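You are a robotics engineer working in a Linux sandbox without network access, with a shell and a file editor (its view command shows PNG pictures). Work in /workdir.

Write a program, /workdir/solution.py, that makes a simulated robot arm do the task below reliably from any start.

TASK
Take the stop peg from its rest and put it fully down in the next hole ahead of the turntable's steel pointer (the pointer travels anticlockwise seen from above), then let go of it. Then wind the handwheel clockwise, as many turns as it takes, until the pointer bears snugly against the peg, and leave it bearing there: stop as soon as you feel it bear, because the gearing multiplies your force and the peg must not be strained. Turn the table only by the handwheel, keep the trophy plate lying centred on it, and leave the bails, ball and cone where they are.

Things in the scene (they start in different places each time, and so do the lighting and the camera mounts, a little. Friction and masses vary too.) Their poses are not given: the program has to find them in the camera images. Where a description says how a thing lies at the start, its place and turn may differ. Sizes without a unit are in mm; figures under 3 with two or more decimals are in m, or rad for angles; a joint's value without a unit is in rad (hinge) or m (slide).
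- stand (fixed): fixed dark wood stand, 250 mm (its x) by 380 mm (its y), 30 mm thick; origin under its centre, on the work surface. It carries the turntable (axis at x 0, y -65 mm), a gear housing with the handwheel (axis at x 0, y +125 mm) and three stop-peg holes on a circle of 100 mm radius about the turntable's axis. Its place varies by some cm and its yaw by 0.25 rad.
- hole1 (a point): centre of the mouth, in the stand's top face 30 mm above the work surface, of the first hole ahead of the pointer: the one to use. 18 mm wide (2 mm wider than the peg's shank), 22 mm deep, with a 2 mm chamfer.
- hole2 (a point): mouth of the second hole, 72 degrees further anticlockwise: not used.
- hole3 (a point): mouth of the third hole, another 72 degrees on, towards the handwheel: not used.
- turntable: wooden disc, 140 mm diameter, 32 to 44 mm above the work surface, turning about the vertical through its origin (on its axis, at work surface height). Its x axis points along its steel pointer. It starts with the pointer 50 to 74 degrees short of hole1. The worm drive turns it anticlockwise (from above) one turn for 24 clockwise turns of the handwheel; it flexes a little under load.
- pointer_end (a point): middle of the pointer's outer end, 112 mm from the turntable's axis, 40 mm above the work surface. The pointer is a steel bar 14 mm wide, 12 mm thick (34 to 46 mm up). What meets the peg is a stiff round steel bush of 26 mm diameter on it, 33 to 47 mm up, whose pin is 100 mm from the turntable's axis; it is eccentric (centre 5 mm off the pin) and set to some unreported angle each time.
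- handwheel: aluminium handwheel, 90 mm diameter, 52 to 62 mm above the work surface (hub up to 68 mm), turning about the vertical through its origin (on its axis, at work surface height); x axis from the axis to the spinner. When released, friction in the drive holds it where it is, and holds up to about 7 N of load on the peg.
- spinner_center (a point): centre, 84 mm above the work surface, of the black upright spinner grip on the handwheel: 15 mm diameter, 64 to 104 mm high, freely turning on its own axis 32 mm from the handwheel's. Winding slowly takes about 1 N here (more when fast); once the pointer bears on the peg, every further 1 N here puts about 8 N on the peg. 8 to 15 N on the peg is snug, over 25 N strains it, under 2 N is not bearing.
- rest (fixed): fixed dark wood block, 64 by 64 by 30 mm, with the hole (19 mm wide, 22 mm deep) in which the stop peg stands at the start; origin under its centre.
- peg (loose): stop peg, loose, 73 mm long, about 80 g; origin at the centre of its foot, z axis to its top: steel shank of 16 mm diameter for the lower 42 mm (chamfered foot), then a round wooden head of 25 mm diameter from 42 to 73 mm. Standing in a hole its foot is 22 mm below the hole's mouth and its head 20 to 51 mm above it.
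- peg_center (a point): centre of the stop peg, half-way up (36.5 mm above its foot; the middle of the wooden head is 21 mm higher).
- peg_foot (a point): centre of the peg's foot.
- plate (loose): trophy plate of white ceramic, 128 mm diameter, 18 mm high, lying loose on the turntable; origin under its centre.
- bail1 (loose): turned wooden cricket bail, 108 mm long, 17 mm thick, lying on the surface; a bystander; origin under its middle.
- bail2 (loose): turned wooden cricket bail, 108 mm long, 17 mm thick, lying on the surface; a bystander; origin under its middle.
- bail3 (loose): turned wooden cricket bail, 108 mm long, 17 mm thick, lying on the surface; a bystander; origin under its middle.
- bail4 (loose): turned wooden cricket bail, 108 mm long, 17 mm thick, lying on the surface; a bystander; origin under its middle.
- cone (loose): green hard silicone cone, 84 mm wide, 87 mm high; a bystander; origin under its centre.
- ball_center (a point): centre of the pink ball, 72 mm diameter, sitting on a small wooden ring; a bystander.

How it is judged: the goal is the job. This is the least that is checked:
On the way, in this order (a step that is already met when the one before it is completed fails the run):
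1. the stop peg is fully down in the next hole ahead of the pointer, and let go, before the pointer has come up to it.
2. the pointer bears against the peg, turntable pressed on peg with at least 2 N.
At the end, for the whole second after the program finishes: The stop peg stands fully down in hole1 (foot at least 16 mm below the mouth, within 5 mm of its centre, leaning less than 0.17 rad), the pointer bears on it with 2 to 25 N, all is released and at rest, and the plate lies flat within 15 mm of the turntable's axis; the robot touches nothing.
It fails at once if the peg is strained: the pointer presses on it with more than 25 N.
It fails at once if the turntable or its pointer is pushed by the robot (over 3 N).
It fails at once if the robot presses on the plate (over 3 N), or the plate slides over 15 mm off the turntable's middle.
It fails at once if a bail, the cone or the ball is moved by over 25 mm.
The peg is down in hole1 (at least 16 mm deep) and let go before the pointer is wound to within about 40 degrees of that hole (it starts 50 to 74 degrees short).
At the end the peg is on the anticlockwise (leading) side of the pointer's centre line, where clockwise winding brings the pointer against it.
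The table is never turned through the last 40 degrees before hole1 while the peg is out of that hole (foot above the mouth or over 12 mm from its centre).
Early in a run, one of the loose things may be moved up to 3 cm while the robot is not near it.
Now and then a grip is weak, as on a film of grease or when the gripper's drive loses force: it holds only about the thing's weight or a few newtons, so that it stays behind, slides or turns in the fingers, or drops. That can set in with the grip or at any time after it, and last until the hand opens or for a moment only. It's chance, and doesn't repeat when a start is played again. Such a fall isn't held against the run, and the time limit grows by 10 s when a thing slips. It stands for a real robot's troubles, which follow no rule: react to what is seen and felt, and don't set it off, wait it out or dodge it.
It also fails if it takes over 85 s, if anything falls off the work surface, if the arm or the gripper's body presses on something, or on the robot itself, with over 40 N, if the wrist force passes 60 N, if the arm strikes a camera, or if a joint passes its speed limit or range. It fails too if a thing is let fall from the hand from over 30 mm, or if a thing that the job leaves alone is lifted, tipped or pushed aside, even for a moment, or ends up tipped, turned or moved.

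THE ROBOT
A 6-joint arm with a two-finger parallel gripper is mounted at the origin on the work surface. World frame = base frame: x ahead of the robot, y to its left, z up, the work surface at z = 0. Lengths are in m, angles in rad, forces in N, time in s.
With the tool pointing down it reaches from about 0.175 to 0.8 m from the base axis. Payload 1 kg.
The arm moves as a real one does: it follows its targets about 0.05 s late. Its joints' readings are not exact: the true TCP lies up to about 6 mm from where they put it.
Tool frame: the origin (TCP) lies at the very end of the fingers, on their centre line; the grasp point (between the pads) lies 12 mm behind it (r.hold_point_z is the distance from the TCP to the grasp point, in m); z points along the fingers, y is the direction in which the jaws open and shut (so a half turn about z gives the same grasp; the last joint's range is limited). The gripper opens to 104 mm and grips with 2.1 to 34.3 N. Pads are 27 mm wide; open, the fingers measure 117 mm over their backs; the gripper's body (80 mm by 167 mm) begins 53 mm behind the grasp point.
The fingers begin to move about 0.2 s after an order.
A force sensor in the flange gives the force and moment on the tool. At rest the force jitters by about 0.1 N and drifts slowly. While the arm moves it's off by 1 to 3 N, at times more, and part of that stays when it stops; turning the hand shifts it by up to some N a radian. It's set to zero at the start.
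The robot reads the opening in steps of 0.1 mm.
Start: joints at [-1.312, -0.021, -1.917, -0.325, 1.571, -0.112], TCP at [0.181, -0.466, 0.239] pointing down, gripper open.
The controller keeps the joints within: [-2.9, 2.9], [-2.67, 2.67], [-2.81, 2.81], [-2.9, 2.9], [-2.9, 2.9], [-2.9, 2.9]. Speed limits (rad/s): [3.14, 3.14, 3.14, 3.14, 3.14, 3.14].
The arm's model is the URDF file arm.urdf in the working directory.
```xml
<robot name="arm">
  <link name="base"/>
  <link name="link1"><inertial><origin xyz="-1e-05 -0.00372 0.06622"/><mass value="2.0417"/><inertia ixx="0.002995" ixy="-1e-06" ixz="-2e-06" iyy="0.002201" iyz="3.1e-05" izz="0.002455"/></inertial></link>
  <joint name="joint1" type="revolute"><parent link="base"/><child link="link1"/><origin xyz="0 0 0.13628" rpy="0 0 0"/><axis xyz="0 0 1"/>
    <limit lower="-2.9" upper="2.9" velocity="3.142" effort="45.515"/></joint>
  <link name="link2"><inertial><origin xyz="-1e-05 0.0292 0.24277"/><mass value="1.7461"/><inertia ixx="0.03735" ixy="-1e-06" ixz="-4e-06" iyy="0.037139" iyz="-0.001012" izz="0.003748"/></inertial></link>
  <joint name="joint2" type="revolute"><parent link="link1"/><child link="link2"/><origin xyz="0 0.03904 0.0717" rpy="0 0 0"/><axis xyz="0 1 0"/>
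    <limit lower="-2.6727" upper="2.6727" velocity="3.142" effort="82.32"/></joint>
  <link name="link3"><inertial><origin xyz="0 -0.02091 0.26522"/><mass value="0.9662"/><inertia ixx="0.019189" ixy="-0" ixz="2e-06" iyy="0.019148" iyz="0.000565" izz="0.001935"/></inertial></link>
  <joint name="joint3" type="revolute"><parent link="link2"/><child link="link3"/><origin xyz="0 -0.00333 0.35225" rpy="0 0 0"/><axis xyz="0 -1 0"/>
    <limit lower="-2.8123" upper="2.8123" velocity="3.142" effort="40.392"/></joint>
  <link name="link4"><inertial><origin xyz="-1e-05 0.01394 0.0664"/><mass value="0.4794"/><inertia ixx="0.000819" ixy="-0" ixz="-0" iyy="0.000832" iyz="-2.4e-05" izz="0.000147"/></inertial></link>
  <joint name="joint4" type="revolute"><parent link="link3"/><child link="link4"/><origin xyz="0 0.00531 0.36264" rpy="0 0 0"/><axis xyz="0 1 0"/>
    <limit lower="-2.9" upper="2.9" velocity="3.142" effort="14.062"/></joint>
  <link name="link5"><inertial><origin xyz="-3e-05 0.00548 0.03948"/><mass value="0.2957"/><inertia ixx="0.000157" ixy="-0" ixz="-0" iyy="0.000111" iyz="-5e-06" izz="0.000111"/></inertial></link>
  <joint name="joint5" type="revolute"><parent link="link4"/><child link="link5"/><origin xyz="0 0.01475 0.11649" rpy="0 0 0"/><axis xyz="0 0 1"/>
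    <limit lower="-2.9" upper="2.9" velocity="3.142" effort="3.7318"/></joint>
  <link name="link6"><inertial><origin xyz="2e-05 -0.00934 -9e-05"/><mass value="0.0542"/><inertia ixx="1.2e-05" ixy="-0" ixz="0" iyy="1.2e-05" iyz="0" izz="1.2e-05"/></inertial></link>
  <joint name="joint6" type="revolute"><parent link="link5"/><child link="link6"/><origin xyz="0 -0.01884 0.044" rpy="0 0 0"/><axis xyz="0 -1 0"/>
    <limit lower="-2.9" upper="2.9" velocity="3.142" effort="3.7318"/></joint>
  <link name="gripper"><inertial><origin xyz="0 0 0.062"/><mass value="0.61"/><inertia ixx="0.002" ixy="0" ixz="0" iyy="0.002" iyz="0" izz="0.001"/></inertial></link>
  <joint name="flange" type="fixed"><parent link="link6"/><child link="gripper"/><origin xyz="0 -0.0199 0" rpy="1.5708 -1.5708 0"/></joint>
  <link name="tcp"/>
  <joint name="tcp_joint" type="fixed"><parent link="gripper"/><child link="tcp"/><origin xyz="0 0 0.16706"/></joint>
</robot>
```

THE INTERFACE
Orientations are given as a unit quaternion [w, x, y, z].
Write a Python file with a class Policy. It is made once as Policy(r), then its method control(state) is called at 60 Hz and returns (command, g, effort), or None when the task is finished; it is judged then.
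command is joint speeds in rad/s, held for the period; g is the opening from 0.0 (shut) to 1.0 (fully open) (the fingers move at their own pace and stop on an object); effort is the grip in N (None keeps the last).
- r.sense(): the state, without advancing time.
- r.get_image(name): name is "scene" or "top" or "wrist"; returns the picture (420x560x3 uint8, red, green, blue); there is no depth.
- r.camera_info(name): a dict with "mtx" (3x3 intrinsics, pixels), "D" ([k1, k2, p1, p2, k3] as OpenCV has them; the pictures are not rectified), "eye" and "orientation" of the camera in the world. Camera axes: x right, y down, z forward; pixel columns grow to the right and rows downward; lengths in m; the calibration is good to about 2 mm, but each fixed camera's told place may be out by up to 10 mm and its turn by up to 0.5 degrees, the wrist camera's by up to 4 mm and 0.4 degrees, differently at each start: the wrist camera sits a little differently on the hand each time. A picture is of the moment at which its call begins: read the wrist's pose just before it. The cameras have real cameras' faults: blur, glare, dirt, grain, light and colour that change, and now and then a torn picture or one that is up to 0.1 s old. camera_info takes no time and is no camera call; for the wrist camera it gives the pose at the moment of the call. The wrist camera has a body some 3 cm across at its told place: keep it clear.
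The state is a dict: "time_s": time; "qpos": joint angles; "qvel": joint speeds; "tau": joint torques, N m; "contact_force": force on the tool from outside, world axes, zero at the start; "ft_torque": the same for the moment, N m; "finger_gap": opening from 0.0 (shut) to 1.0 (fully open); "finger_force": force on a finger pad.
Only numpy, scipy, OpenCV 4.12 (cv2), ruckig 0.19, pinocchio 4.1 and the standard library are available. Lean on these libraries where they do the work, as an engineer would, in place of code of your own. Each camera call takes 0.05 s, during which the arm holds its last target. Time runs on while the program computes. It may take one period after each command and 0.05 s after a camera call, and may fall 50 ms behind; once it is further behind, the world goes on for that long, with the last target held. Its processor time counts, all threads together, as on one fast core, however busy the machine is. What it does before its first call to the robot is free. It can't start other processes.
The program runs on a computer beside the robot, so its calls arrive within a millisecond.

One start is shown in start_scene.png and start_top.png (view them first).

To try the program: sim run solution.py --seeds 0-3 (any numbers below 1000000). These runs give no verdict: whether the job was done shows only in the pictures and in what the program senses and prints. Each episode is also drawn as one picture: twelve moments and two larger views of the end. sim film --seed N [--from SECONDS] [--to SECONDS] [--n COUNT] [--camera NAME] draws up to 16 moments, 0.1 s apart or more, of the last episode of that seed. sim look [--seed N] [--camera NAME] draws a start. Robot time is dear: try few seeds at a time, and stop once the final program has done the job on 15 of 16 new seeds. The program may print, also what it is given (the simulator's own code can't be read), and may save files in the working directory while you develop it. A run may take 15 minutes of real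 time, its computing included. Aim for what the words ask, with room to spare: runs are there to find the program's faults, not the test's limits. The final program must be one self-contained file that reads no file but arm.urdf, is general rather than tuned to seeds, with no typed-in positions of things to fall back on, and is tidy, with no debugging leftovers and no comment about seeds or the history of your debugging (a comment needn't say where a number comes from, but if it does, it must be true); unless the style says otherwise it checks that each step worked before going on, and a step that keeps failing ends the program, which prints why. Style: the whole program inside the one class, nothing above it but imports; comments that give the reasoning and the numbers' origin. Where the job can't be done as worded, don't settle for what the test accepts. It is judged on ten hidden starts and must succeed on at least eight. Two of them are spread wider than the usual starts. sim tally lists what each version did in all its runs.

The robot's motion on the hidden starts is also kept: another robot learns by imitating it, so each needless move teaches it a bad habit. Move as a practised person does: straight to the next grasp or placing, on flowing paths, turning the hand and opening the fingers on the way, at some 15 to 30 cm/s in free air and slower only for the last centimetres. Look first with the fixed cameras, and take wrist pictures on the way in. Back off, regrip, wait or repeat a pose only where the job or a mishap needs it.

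View /workdir/start_scene.png

View /workdir/start_top.png

```bash
cd /workdir; ls -la; sim --help; sim run --help; sim look --help; sim film --help; nproc; python -V; cat arm.urdf | wc
```

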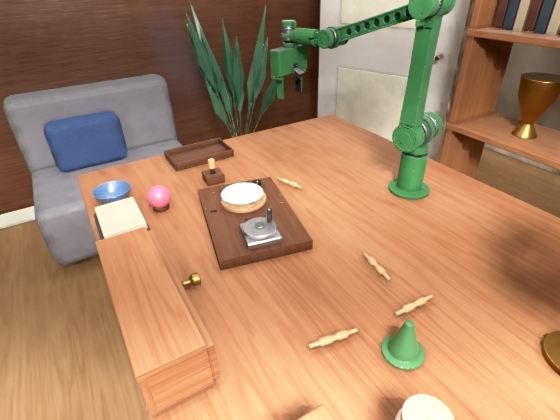

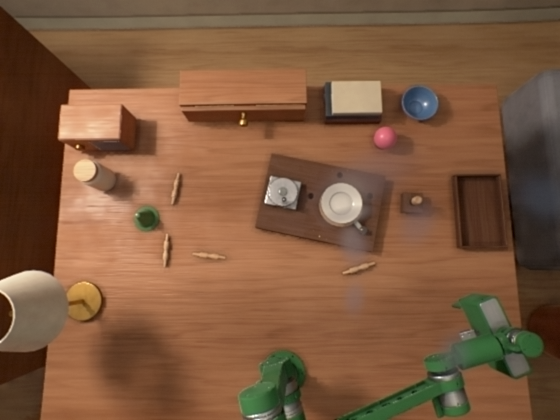

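```text
total 560
drwxr-xr-x  3 agent agent   4096 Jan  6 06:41 .
drwxr-xr-x 23 root  root    4096 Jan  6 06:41 ..
-rw-r--r--  1 agent agent   3043 Jan  1  1970 arm.urdf
drwxr-xr-x  2 agent agent   4096 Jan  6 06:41 pics
-rw-r--r--  1 agent agent 311179 Jan  1  1970 start_scene.png
-rw-r--r--  1 agent agent 244963 Jan  1  1970 start_top.png
usage: sim [-h] {run,look,film,tally} ...

positional arguments:
  {run,look,film,tally}

options:
  -h, --help            show this help message and exit
usage: sim run [-h] [--seeds SEEDS] [--film] program

positional arguments:
  program

options:
  -h, --help     show this help message and exit
  --seeds SEEDS
  --film
usage: sim look [-h] [--seed SEED] [--camera CAMERA]

options:
  -h, --help       show this help message and exit
  --seed SEED
  --camera CAMERA
usage: sim film [-h] [--seed SEED] [--from START] [--to STOP] [--n N]
                [--camera CAMERA]

options:
  -h, --help       show this help message and exit
  --seed SEED
  --from START
  --to STOP
  --n N
  --camera CAMERA
4
Python 3.13.15
     24     224    3043
```

```bash
cd /workdir; for s in 0 1 2 3; do for c in top scene wrist; do sim look --seed $s --camera $c; done; done; ls pics; sim tally
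```

```text
picture: /workdir/pics/look_1.png
picture: /workdir/pics/look_2.png
picture: /workdir/pics/look_3.png
picture: /workdir/pics/look_4.png
picture: /workdir/pics/look_5.png
picture: /workdir/pics/look_6.png
picture: /workdir/pics/look_7.png
picture: /workdir/pics/look_8.png
picture: /workdir/pics/look_9.png
picture: /workdir/pics/look_10.png
picture: /workdir/pics/look_11.png
picture: /workdir/pics/look_12.png
look_1.png
look_10.png
look_11.png
look_12.png
look_2.png
look_3.png
look_4.png
look_5.png
look_6.png
look_7.png
look_8.png
look_9.png
no runs yet
```

```bash
cd /workdir; python -c "
import cv2,numpy as np
im=[cv2.imread(f'pics/look_{i}.png') for i in range(1,13)]
print([i.shape for i in im])
cv2.imwrite('m.png',np.vstack([np.hstack(im[3*k:3*k+3]) for k in range(4)]))"
```

View /workdir/m.png

```text
[(420, 560, 3), (420, 560, 3), (420, 560, 3), (420, 560, 3), (420, 560, 3), (420, 560, 3), (420, 560, 3), (420, 560, 3), (420, 560, 3), (420, 560, 3), (420, 560, 3), (420, 560, 3)]
```

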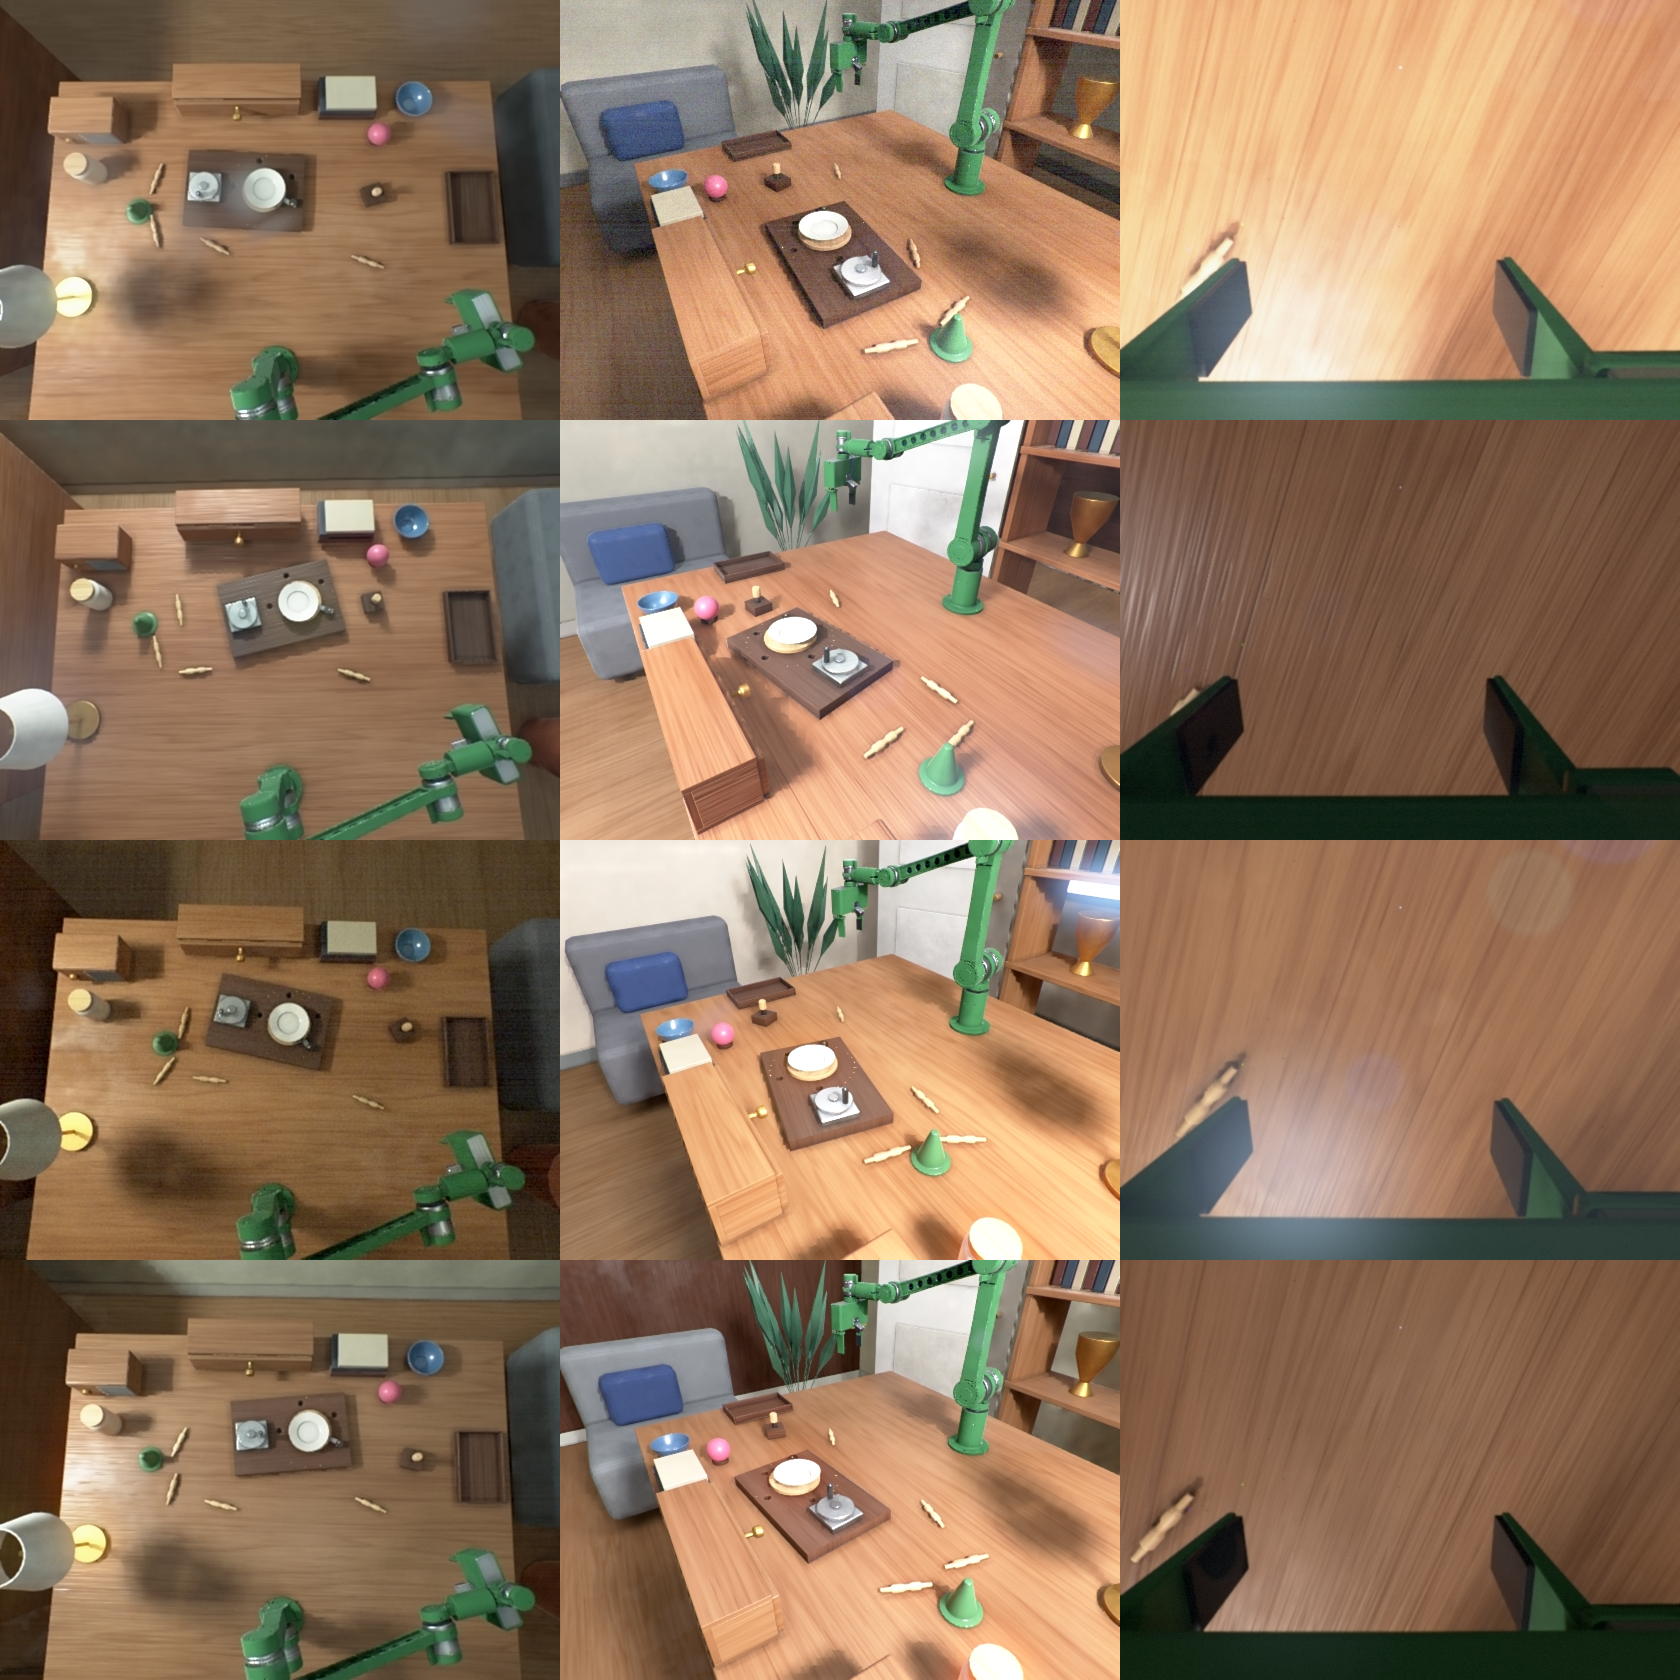

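```bash
cd /workdir; mkdir -p d; cat > p0.py <<'E'
import numpy as np, pickle, time, os, glob
class Policy:
    def __init__(s,r):
        s.r=r
        d={}
        for c in ['top','scene','wrist']:
            d[c]=(r.camera_info(c),[r.get_image(c) for _ in range(2)])
            print(c,d[c][0])
        print(r.sense(), r.hold_point_z,[a for a in dir(r) if a[0]!='_'])
        pickle.dump(d,open('d/p0_%d.pkl'%len(glob.glob('d/p0_*')),'wb'))
    def control(s,st): return None
E
sim run p0.py --seeds 0; sim run p0.py --seeds 1 | grep -v '^ '; ls d
```

```text
seed 0: ran (1.6 s)
  peaks (forces smoothed over 0.04 s; joint_speed as a share of its limit): {'wrist_N': 0.27, 'joint_speed': 0.0}
  printed:
    top {'mtx': array([[372.645,   0.   , 279.5  ],
           [  0.   , 372.645, 209.5  ],
           [  0.   ,   0.   ,   1.   ]]), 'D': array([-0.05,  0.06,  0.  ,  0.  ,  0.  ]), 'eye': array([ 0.32934315, -0.00902342,  1.20895659]), 'orientation': array([ 0.04956432, -0.70175541,  0.70884758, -0.05116475])}
    scene {'mtx': array([[380.52   ,   0.     , 282.44875],
           [  0.     , 380.03   , 209.47375],
           [  0.     ,   0.     ,   1.     ]]), 'D': array([-5.412e-02,  6.110e-02, -9.800e-04, -9.000e-05, -2.060e-02]), 'eye': array([0.92000058, 0.73889942, 0.64805916]), 'orientation': array([-0.12996801,  0.23248651,  0.85134241, -0.4519673 ])}
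    wrist {'mtx': array([[378.35 ,   0.   , 280.375],
           [  0.   , 378.175, 209.85 ],
           [  0.   ,   0.   ,   1.   ]]), 'D': array([-0.028 ,  0.0185,  0.    ,  0.    ,  0.    ]), 'eye': array([ 0.1941199 , -0.53878271,  0.38227482]), 'orientation': array([-0.02450959, -0.18250981,  0.9729248 ,  0.13966667])}
    {'time_s': 0.3, 'qpos': array([-1.31176207, -0.01917002, -1.92031838, -0.32011784,  1.57238047,
           -0.11184444]), 'qvel': array([-0.00012719,  0.00031584,  0.00040391, -0.00108947, -0.00013906,
            0.00037075]), 'tau': array([ 8.01346925e-04, -8.45038305e+00,  9.11469596e+00, -1.81601437e+00,
           -3.08695551e-03,  9.34439703e-04]), 'contact_force': array([-0.20415322, -0.16281302, -0.09836422]), 'ft_torque': array([ 0.00684625,  0.00200496, -0.002413  ]), 'finger_force': 0.0, 'finger_gap': 0.9995565837671101} 0.0115 ['PlanningError', 'camera_info', 'get_image', 'hold_point_z', 'sense']
1 run
seed 1: ran (1.6 s)
1 run
p0_0.pkl
p0_1.pkl
```

```bash
cd /workdir; cat > p0.py <<'E'
import numpy as np, pickle, time, os, glob
class Policy:
    def __init__(s,r):
        d={}
        for c in ['top','scene','wrist']:
            d[c]=(r.camera_info(c),[r.get_image(c) for _ in range(2 if c=='top' else 1)])
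        d['st']=r.sense()
        pickle.dump(d,open('d/p0_%d.pkl'%len(glob.glob('d/p0_*')),'wb'))
    def control(s,st): return None
E
for s in $(seq 2 15); do sim run p0.py --seeds $s >/dev/null; done; ls d
cat > u.py <<'E'
import numpy as np, cv2, pickle
from scipy.spatial.transform import Rotation as Ro
np.set_printoptions(precision=4,suppress=True,linewidth=170)
def Rm(q): return Ro.from_quat(q,scalar_first=True).as_matrix()
def proj(ci,P):
    R=Rm(ci['orientation']); X=(P.reshape(-1,3)-ci['eye'])@R
    return cv2.projectPoints(X,np.zeros(3),np.zeros(3),ci['mtx'],ci['D'])[0].reshape(P.shape[:-1]+(2,))
def rect(ci,im,z,x0,x1,y0,y1,s):
    X,Y=np.meshgrid(np.arange(x1,x0,-s),np.arange(y1,y0,-s),indexing='ij')
    uv=proj(ci,np.stack([X,Y,X*0+z],-1)).astype('f4')
    return cv2.remap(im,uv[...,0],uv[...,1],cv2.INTER_CUBIC)
E
python -c "
from u import *
import pinocchio as pin
m=pin.buildModelFromUrdf('arm.urdf');dd=m.createData()
o=[]
for i in range(16):
    d=pickle.load(open(f'd/p0_{i}.pkl','rb'))
    ci,im=d['top']
    o.append(rect(ci,im[0],.03,.3,.8,-.45,.35,.00165)[...,::-1])
    if i>1:
        pin.framesForwardKinematics(m,dd,d['st']['qpos']);T=dd.oMf[m.getFrameId('tcp')]
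        w=d['wrist'][0]; print(T.translation,T.rotation.T@(w['eye']-T.translation),Ro.from_matrix(T.rotation.T@Rm(w['orientation'])).as_euler('ZYX',degrees=True),ci['eye'])
print(T)
cv2.imwrite('m.png',np.vstack([np.hstack(o[4*k:4*k+4]) for k in range(4)]))"
```

View /workdir/m.png

```text
p0_0.pkl
p0_1.pkl
p0_10.pkl
p0_11.pkl
p0_12.pkl
p0_13.pkl
p0_14.pkl
p0_15.pkl
p0_2.pkl
p0_3.pkl
p0_4.pkl
p0_5.pkl
p0_6.pkl
p0_7.pkl
p0_8.pkl
p0_9.pkl
[ 0.1809 -0.4638  0.2351] [ 0.0732  0.0145 -0.1478] [ 90.0262  -0.0347 -15.7497] [0.3218 0.0181 1.2366]
[ 0.1809 -0.4638  0.2351] [ 0.0732  0.0145 -0.1478] [ 90.0253  -0.0351 -15.7504] [0.3344 0.0016 1.2367]
[ 0.1809 -0.4638  0.2352] [ 0.0732  0.0145 -0.1478] [ 90.0254  -0.0351 -15.7505] [ 0.3088 -0.0106  1.2285]
[ 0.1809 -0.4638  0.2351] [ 0.0732  0.0145 -0.1478] [ 90.0261  -0.0354 -15.7499] [0.3189 0.0136 1.2173]
[ 0.1809 -0.4638  0.2351] [ 0.0732  0.0145 -0.1478] [ 90.0261  -0.0347 -15.75  ] [ 0.3443 -0.0114  1.2226]
[ 0.1809 -0.4638  0.2352] [ 0.0732  0.0145 -0.1478] [ 90.0257  -0.0354 -15.7511] [ 0.3027 -0.0085  1.2119]
[ 0.1809 -0.4638  0.2351] [ 0.0732  0.0145 -0.1478] [ 90.0261  -0.0354 -15.7501] [0.3408 0.0083 1.2261]
[ 0.1809 -0.4638  0.2351] [ 0.0732  0.0145 -0.1478] [ 90.0255  -0.035  -15.7496] [0.3219 0.0033 1.2335]
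[ 0.1809 -0.4638  0.2351] [ 0.0732  0.0145 -0.1478] [ 90.0259  -0.0353 -15.7502] [ 0.3461 -0.0103  1.2379]
[ 0.1809 -0.4638  0.2352] [ 0.0732  0.0145 -0.1478] [ 90.0258  -0.0351 -15.7513] [ 0.3137 -0.0065  1.239 ]
[ 0.1809 -0.4638  0.2351] [ 0.0732  0.0145 -0.1478] [ 90.0252  -0.0349 -15.7502] [0.3264 0.0089 1.2204]
[ 0.1809 -0.4638  0.2351] [ 0.0732  0.0145 -0.1478] [ 90.0251  -0.0355 -15.7507] [0.3432 0.0003 1.2368]
[ 0.1809 -0.4638  0.2351] [ 0.0732  0.0145 -0.1478] [ 90.0258  -0.0344 -15.7506] [0.3395 0.0049 1.2264]
[ 0.1809 -0.4638  0.2351] [ 0.0732  0.0145 -0.1478] [ 90.0251  -0.035  -15.7503] [0.3186 0.0052 1.2351]
  R =
   0.362406    -0.93202  -0.0010393
  -0.931969   -0.362397   0.0101354
-0.00982306 -0.00270454   -0.999948
  p =  0.180936 -0.463819  0.235146
```

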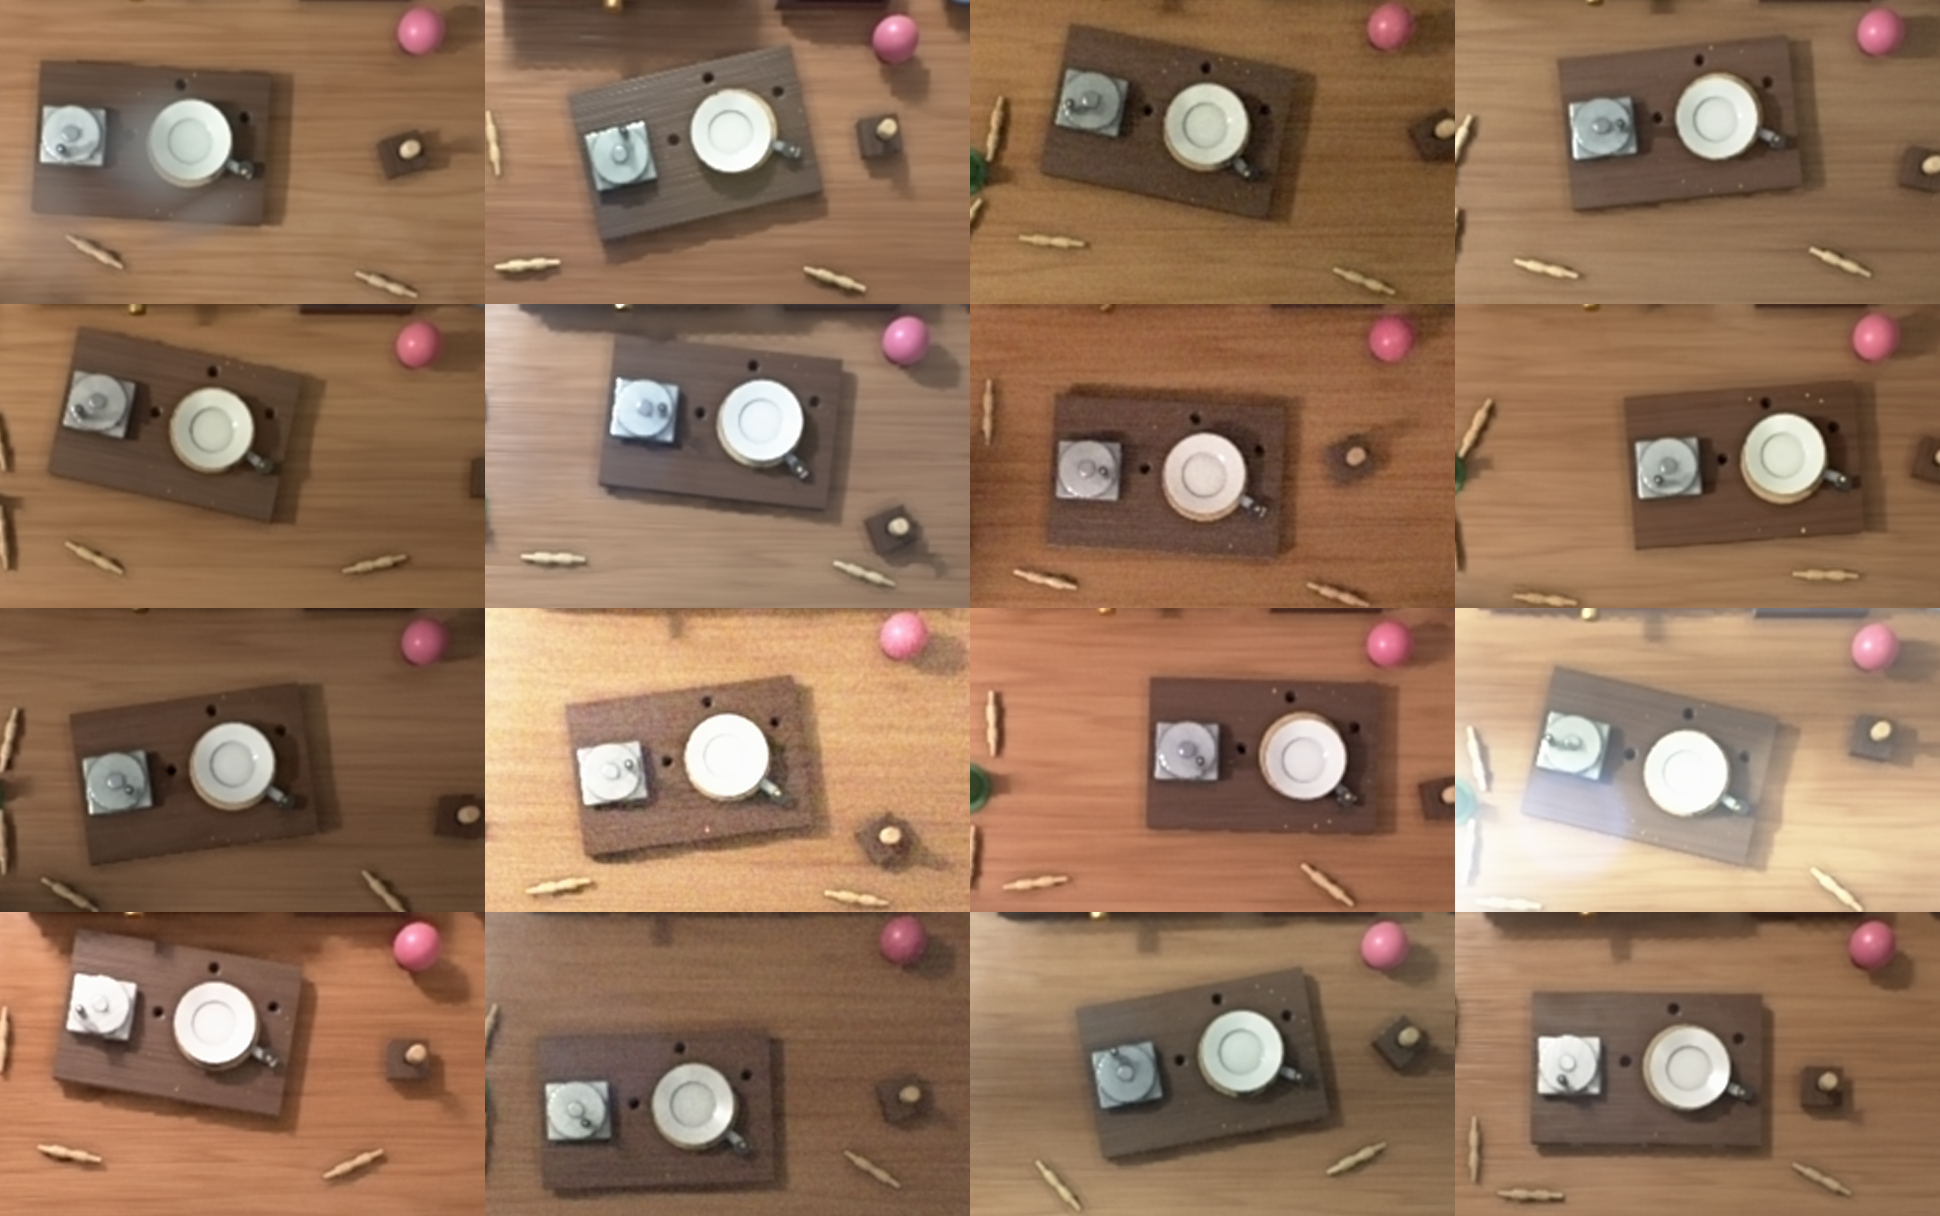

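```bash
cd /workdir; cat > t1.py <<'E'
from u import *
import time
def plan(ci,im,z,s=.003,x0=.2,x1=.86,y0=-.66,y1=.5):
    X,Y=np.meshgrid(np.arange(x0,x1,s),np.arange(y0,y1,s))
    P=np.stack([X,Y,X*0+z],-1)
    uv=proj(ci,P).astype('f4')
    return cv2.remap(im,uv[...,0],uv[...,1],cv2.INTER_LINEAR,borderMode=cv2.BORDER_REPLICATE),P
def stand(ci,im):
    g=np.log(im.astype('f4').mean(2)+10)
    G,P=plan(ci,g,.045,.004)
    a=np.arange(-55,56)*.004; X,Y=np.meshgrid(a,a); best=(-1,)
    for yaw in np.arange(-.8,.81,.05):
        x=X*np.cos(yaw)+Y*np.sin(yaw); y=-X*np.sin(yaw)+Y*np.cos(yaw)
        T=np.zeros(X.shape,'f4'); T[(abs(x)<.125)&(abs(y)<.19)]=-1
        T[np.hypot(x,y+.065)<.066]=1.2; T[(abs(x)<.05)&(abs(y-.125)<.05)]=.7
        T[(abs(x)<.15)&(abs(y)<.215)]-=T[(abs(x)<.15)&(abs(y)<.215)].mean()
        r=cv2.matchTemplate(G,T,cv2.TM_CCOEFF_NORMED); _,v,_,l=cv2.minMaxLoc(r)
        if v>best[0]: best=(v,*P[l[1]+55,l[0]+55,:2],yaw)
    return np.array(best)
def ring(r0,r1,s=.003):
    n=int(r1/s)+1;a=np.arange(-n,n+1)*s;R=np.hypot(*np.meshgrid(a,a));k=((R>=r0)&(R<=r1)).astype('f4');return k/k.sum()
def peg(ci,im):
    g=np.log(im[...,:2].astype('f4').mean(2)+10)
    A,P=plan(ci,g,.03);B,_=plan(ci,g,.075)
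    f=lambda I,k:cv2.filter2D(I,-1,k)
    dark=f(A,ring(.018,.031)); out=f(A,ring(.047,.06)); head=f(B,ring(0,.009))
    S=np.minimum(out-dark,(head-dark)/2)
    o=[]
    for k in range(2):
        _,v,_,l=cv2.minMaxLoc(S);o+=[v,*P[l[1],l[0],:2]];cv2.circle(S,l,20,-1,-1)
    return np.array(o)
if __name__=='__main__':
  for i in range(16):
    d=pickle.load(open(f'd/p0_{i}.pkl','rb'))
    ci,im=d['top'];t=time.time()
    print(i,stand(ci,im[0]),peg(ci,im[0]),peg(d['scene'][0],d['scene'][1][0]),round(time.time()-t,2))
E
python t1.py
```

```text
0 [ 0.7255  0.568   0.1    -0.05  ] [ 0.3694  0.551  -0.321   0.2377  0.821  -0.288 ] [ 0.4391  0.548  -0.276   0.3763  0.404  -0.654 ] 0.97
1 [0.5928 0.568  0.004  0.2   ] [ 0.3515  0.809  -0.285   0.3116  0.806  -0.165 ] [ 0.4584  0.764  -0.273   0.433   0.614  -0.261 ] 0.76
2 [ 0.7096  0.6     0.028  -0.2   ] [ 0.2441  0.587  -0.432   0.2408  0.515   0.384 ] [ 0.3744  0.593  -0.336   0.3572  0.425  -0.603 ] 0.72
3 [ 0.7262  0.596  -0.016   0.1   ] [ 0.2656  0.821  -0.234   0.2604  0.821  -0.297 ] [ 0.3155  0.584   0.018   0.3151  0.419  -0.609 ] 0.73
4 [ 0.7259  0.604   0.064  -0.2   ] [ 0.2934  0.809  -0.231   0.2795  0.809  -0.294 ] [ 0.3198  0.41   -0.624   0.3179  0.65   -0.108 ] 0.67
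5 [ 0.6187  0.612  -0.04   -0.1   ] [ 0.3504  0.431  -0.327   0.3176  0.812  -0.234 ] [ 0.4417  0.455  -0.288   0.3502  0.593  -0.015 ] 0.71
6 [ 0.7649  0.52    0.028  -0.05  ] [ 0.4795  0.2    -0.609   0.3072  0.545  -0.282 ] [ 0.3711  0.566  -0.234   0.3474  0.512   0.06  ] 0.67
7 [ 0.7566  0.54   -0.124   0.1   ] [ 0.2915  0.818  -0.264   0.2354  0.815  -0.201 ] [ 0.3065  0.554  -0.384   0.2948  0.554  -0.093 ] 0.75
8 [0.7798 0.528  0.032  0.15  ] [ 0.3095  0.461  -0.417   0.2817  0.485  -0.105 ] [ 0.3729  0.416  -0.633   0.3624  0.485  -0.363 ] 0.77
9 [0.6447 0.54   0.016  0.1   ] [ 0.3036  0.422  -0.315   0.2819  0.494  -0.12  ] [ 0.4148  0.437  -0.246   0.4115  0.494   0.204 ] 0.66
10 [ 0.7974  0.556  -0.132  -0.05  ] [ 0.3336  0.491  -0.438   0.2649  0.818  -0.282 ] [ 0.4517  0.509  -0.372   0.3328  0.629  -0.273 ] 0.72
11 [ 0.5864  0.54    0.032  -0.2   ] [ 0.1982  0.809  -0.285   0.1903  0.809  -0.222 ] [ 0.4134  0.599  -0.342   0.3437  0.572   0.219 ] 0.76
12 [ 0.4886  0.628   0.06   -0.2   ] [ 0.3796  0.815  -0.285   0.3389  0.815  -0.222 ] [ 0.3766  0.761  -0.282   0.3516  0.782   0.114 ] 0.7
13 [0.7007 0.48   0.072  0.05  ] [ 0.2348  0.827  -0.162   0.224   0.422  -0.063 ] [ 0.3956  0.497  -0.297   0.3574  0.443   0.252 ] 0.67
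14 [ 0.642  0.556 -0.032  0.2  ] [ 0.3591  0.821  -0.273   0.3301  0.818  -0.21  ] [ 0.3547  0.608  -0.3     0.3446  0.428  -0.612 ] 0.74
15 [ 0.7037  0.54    0.032  -0.05  ] [ 0.3533  0.818  -0.198   0.3463  0.818  -0.261 ] [ 0.3897  0.53   -0.207   0.3233  0.746  -0.279 ] 0.71
```

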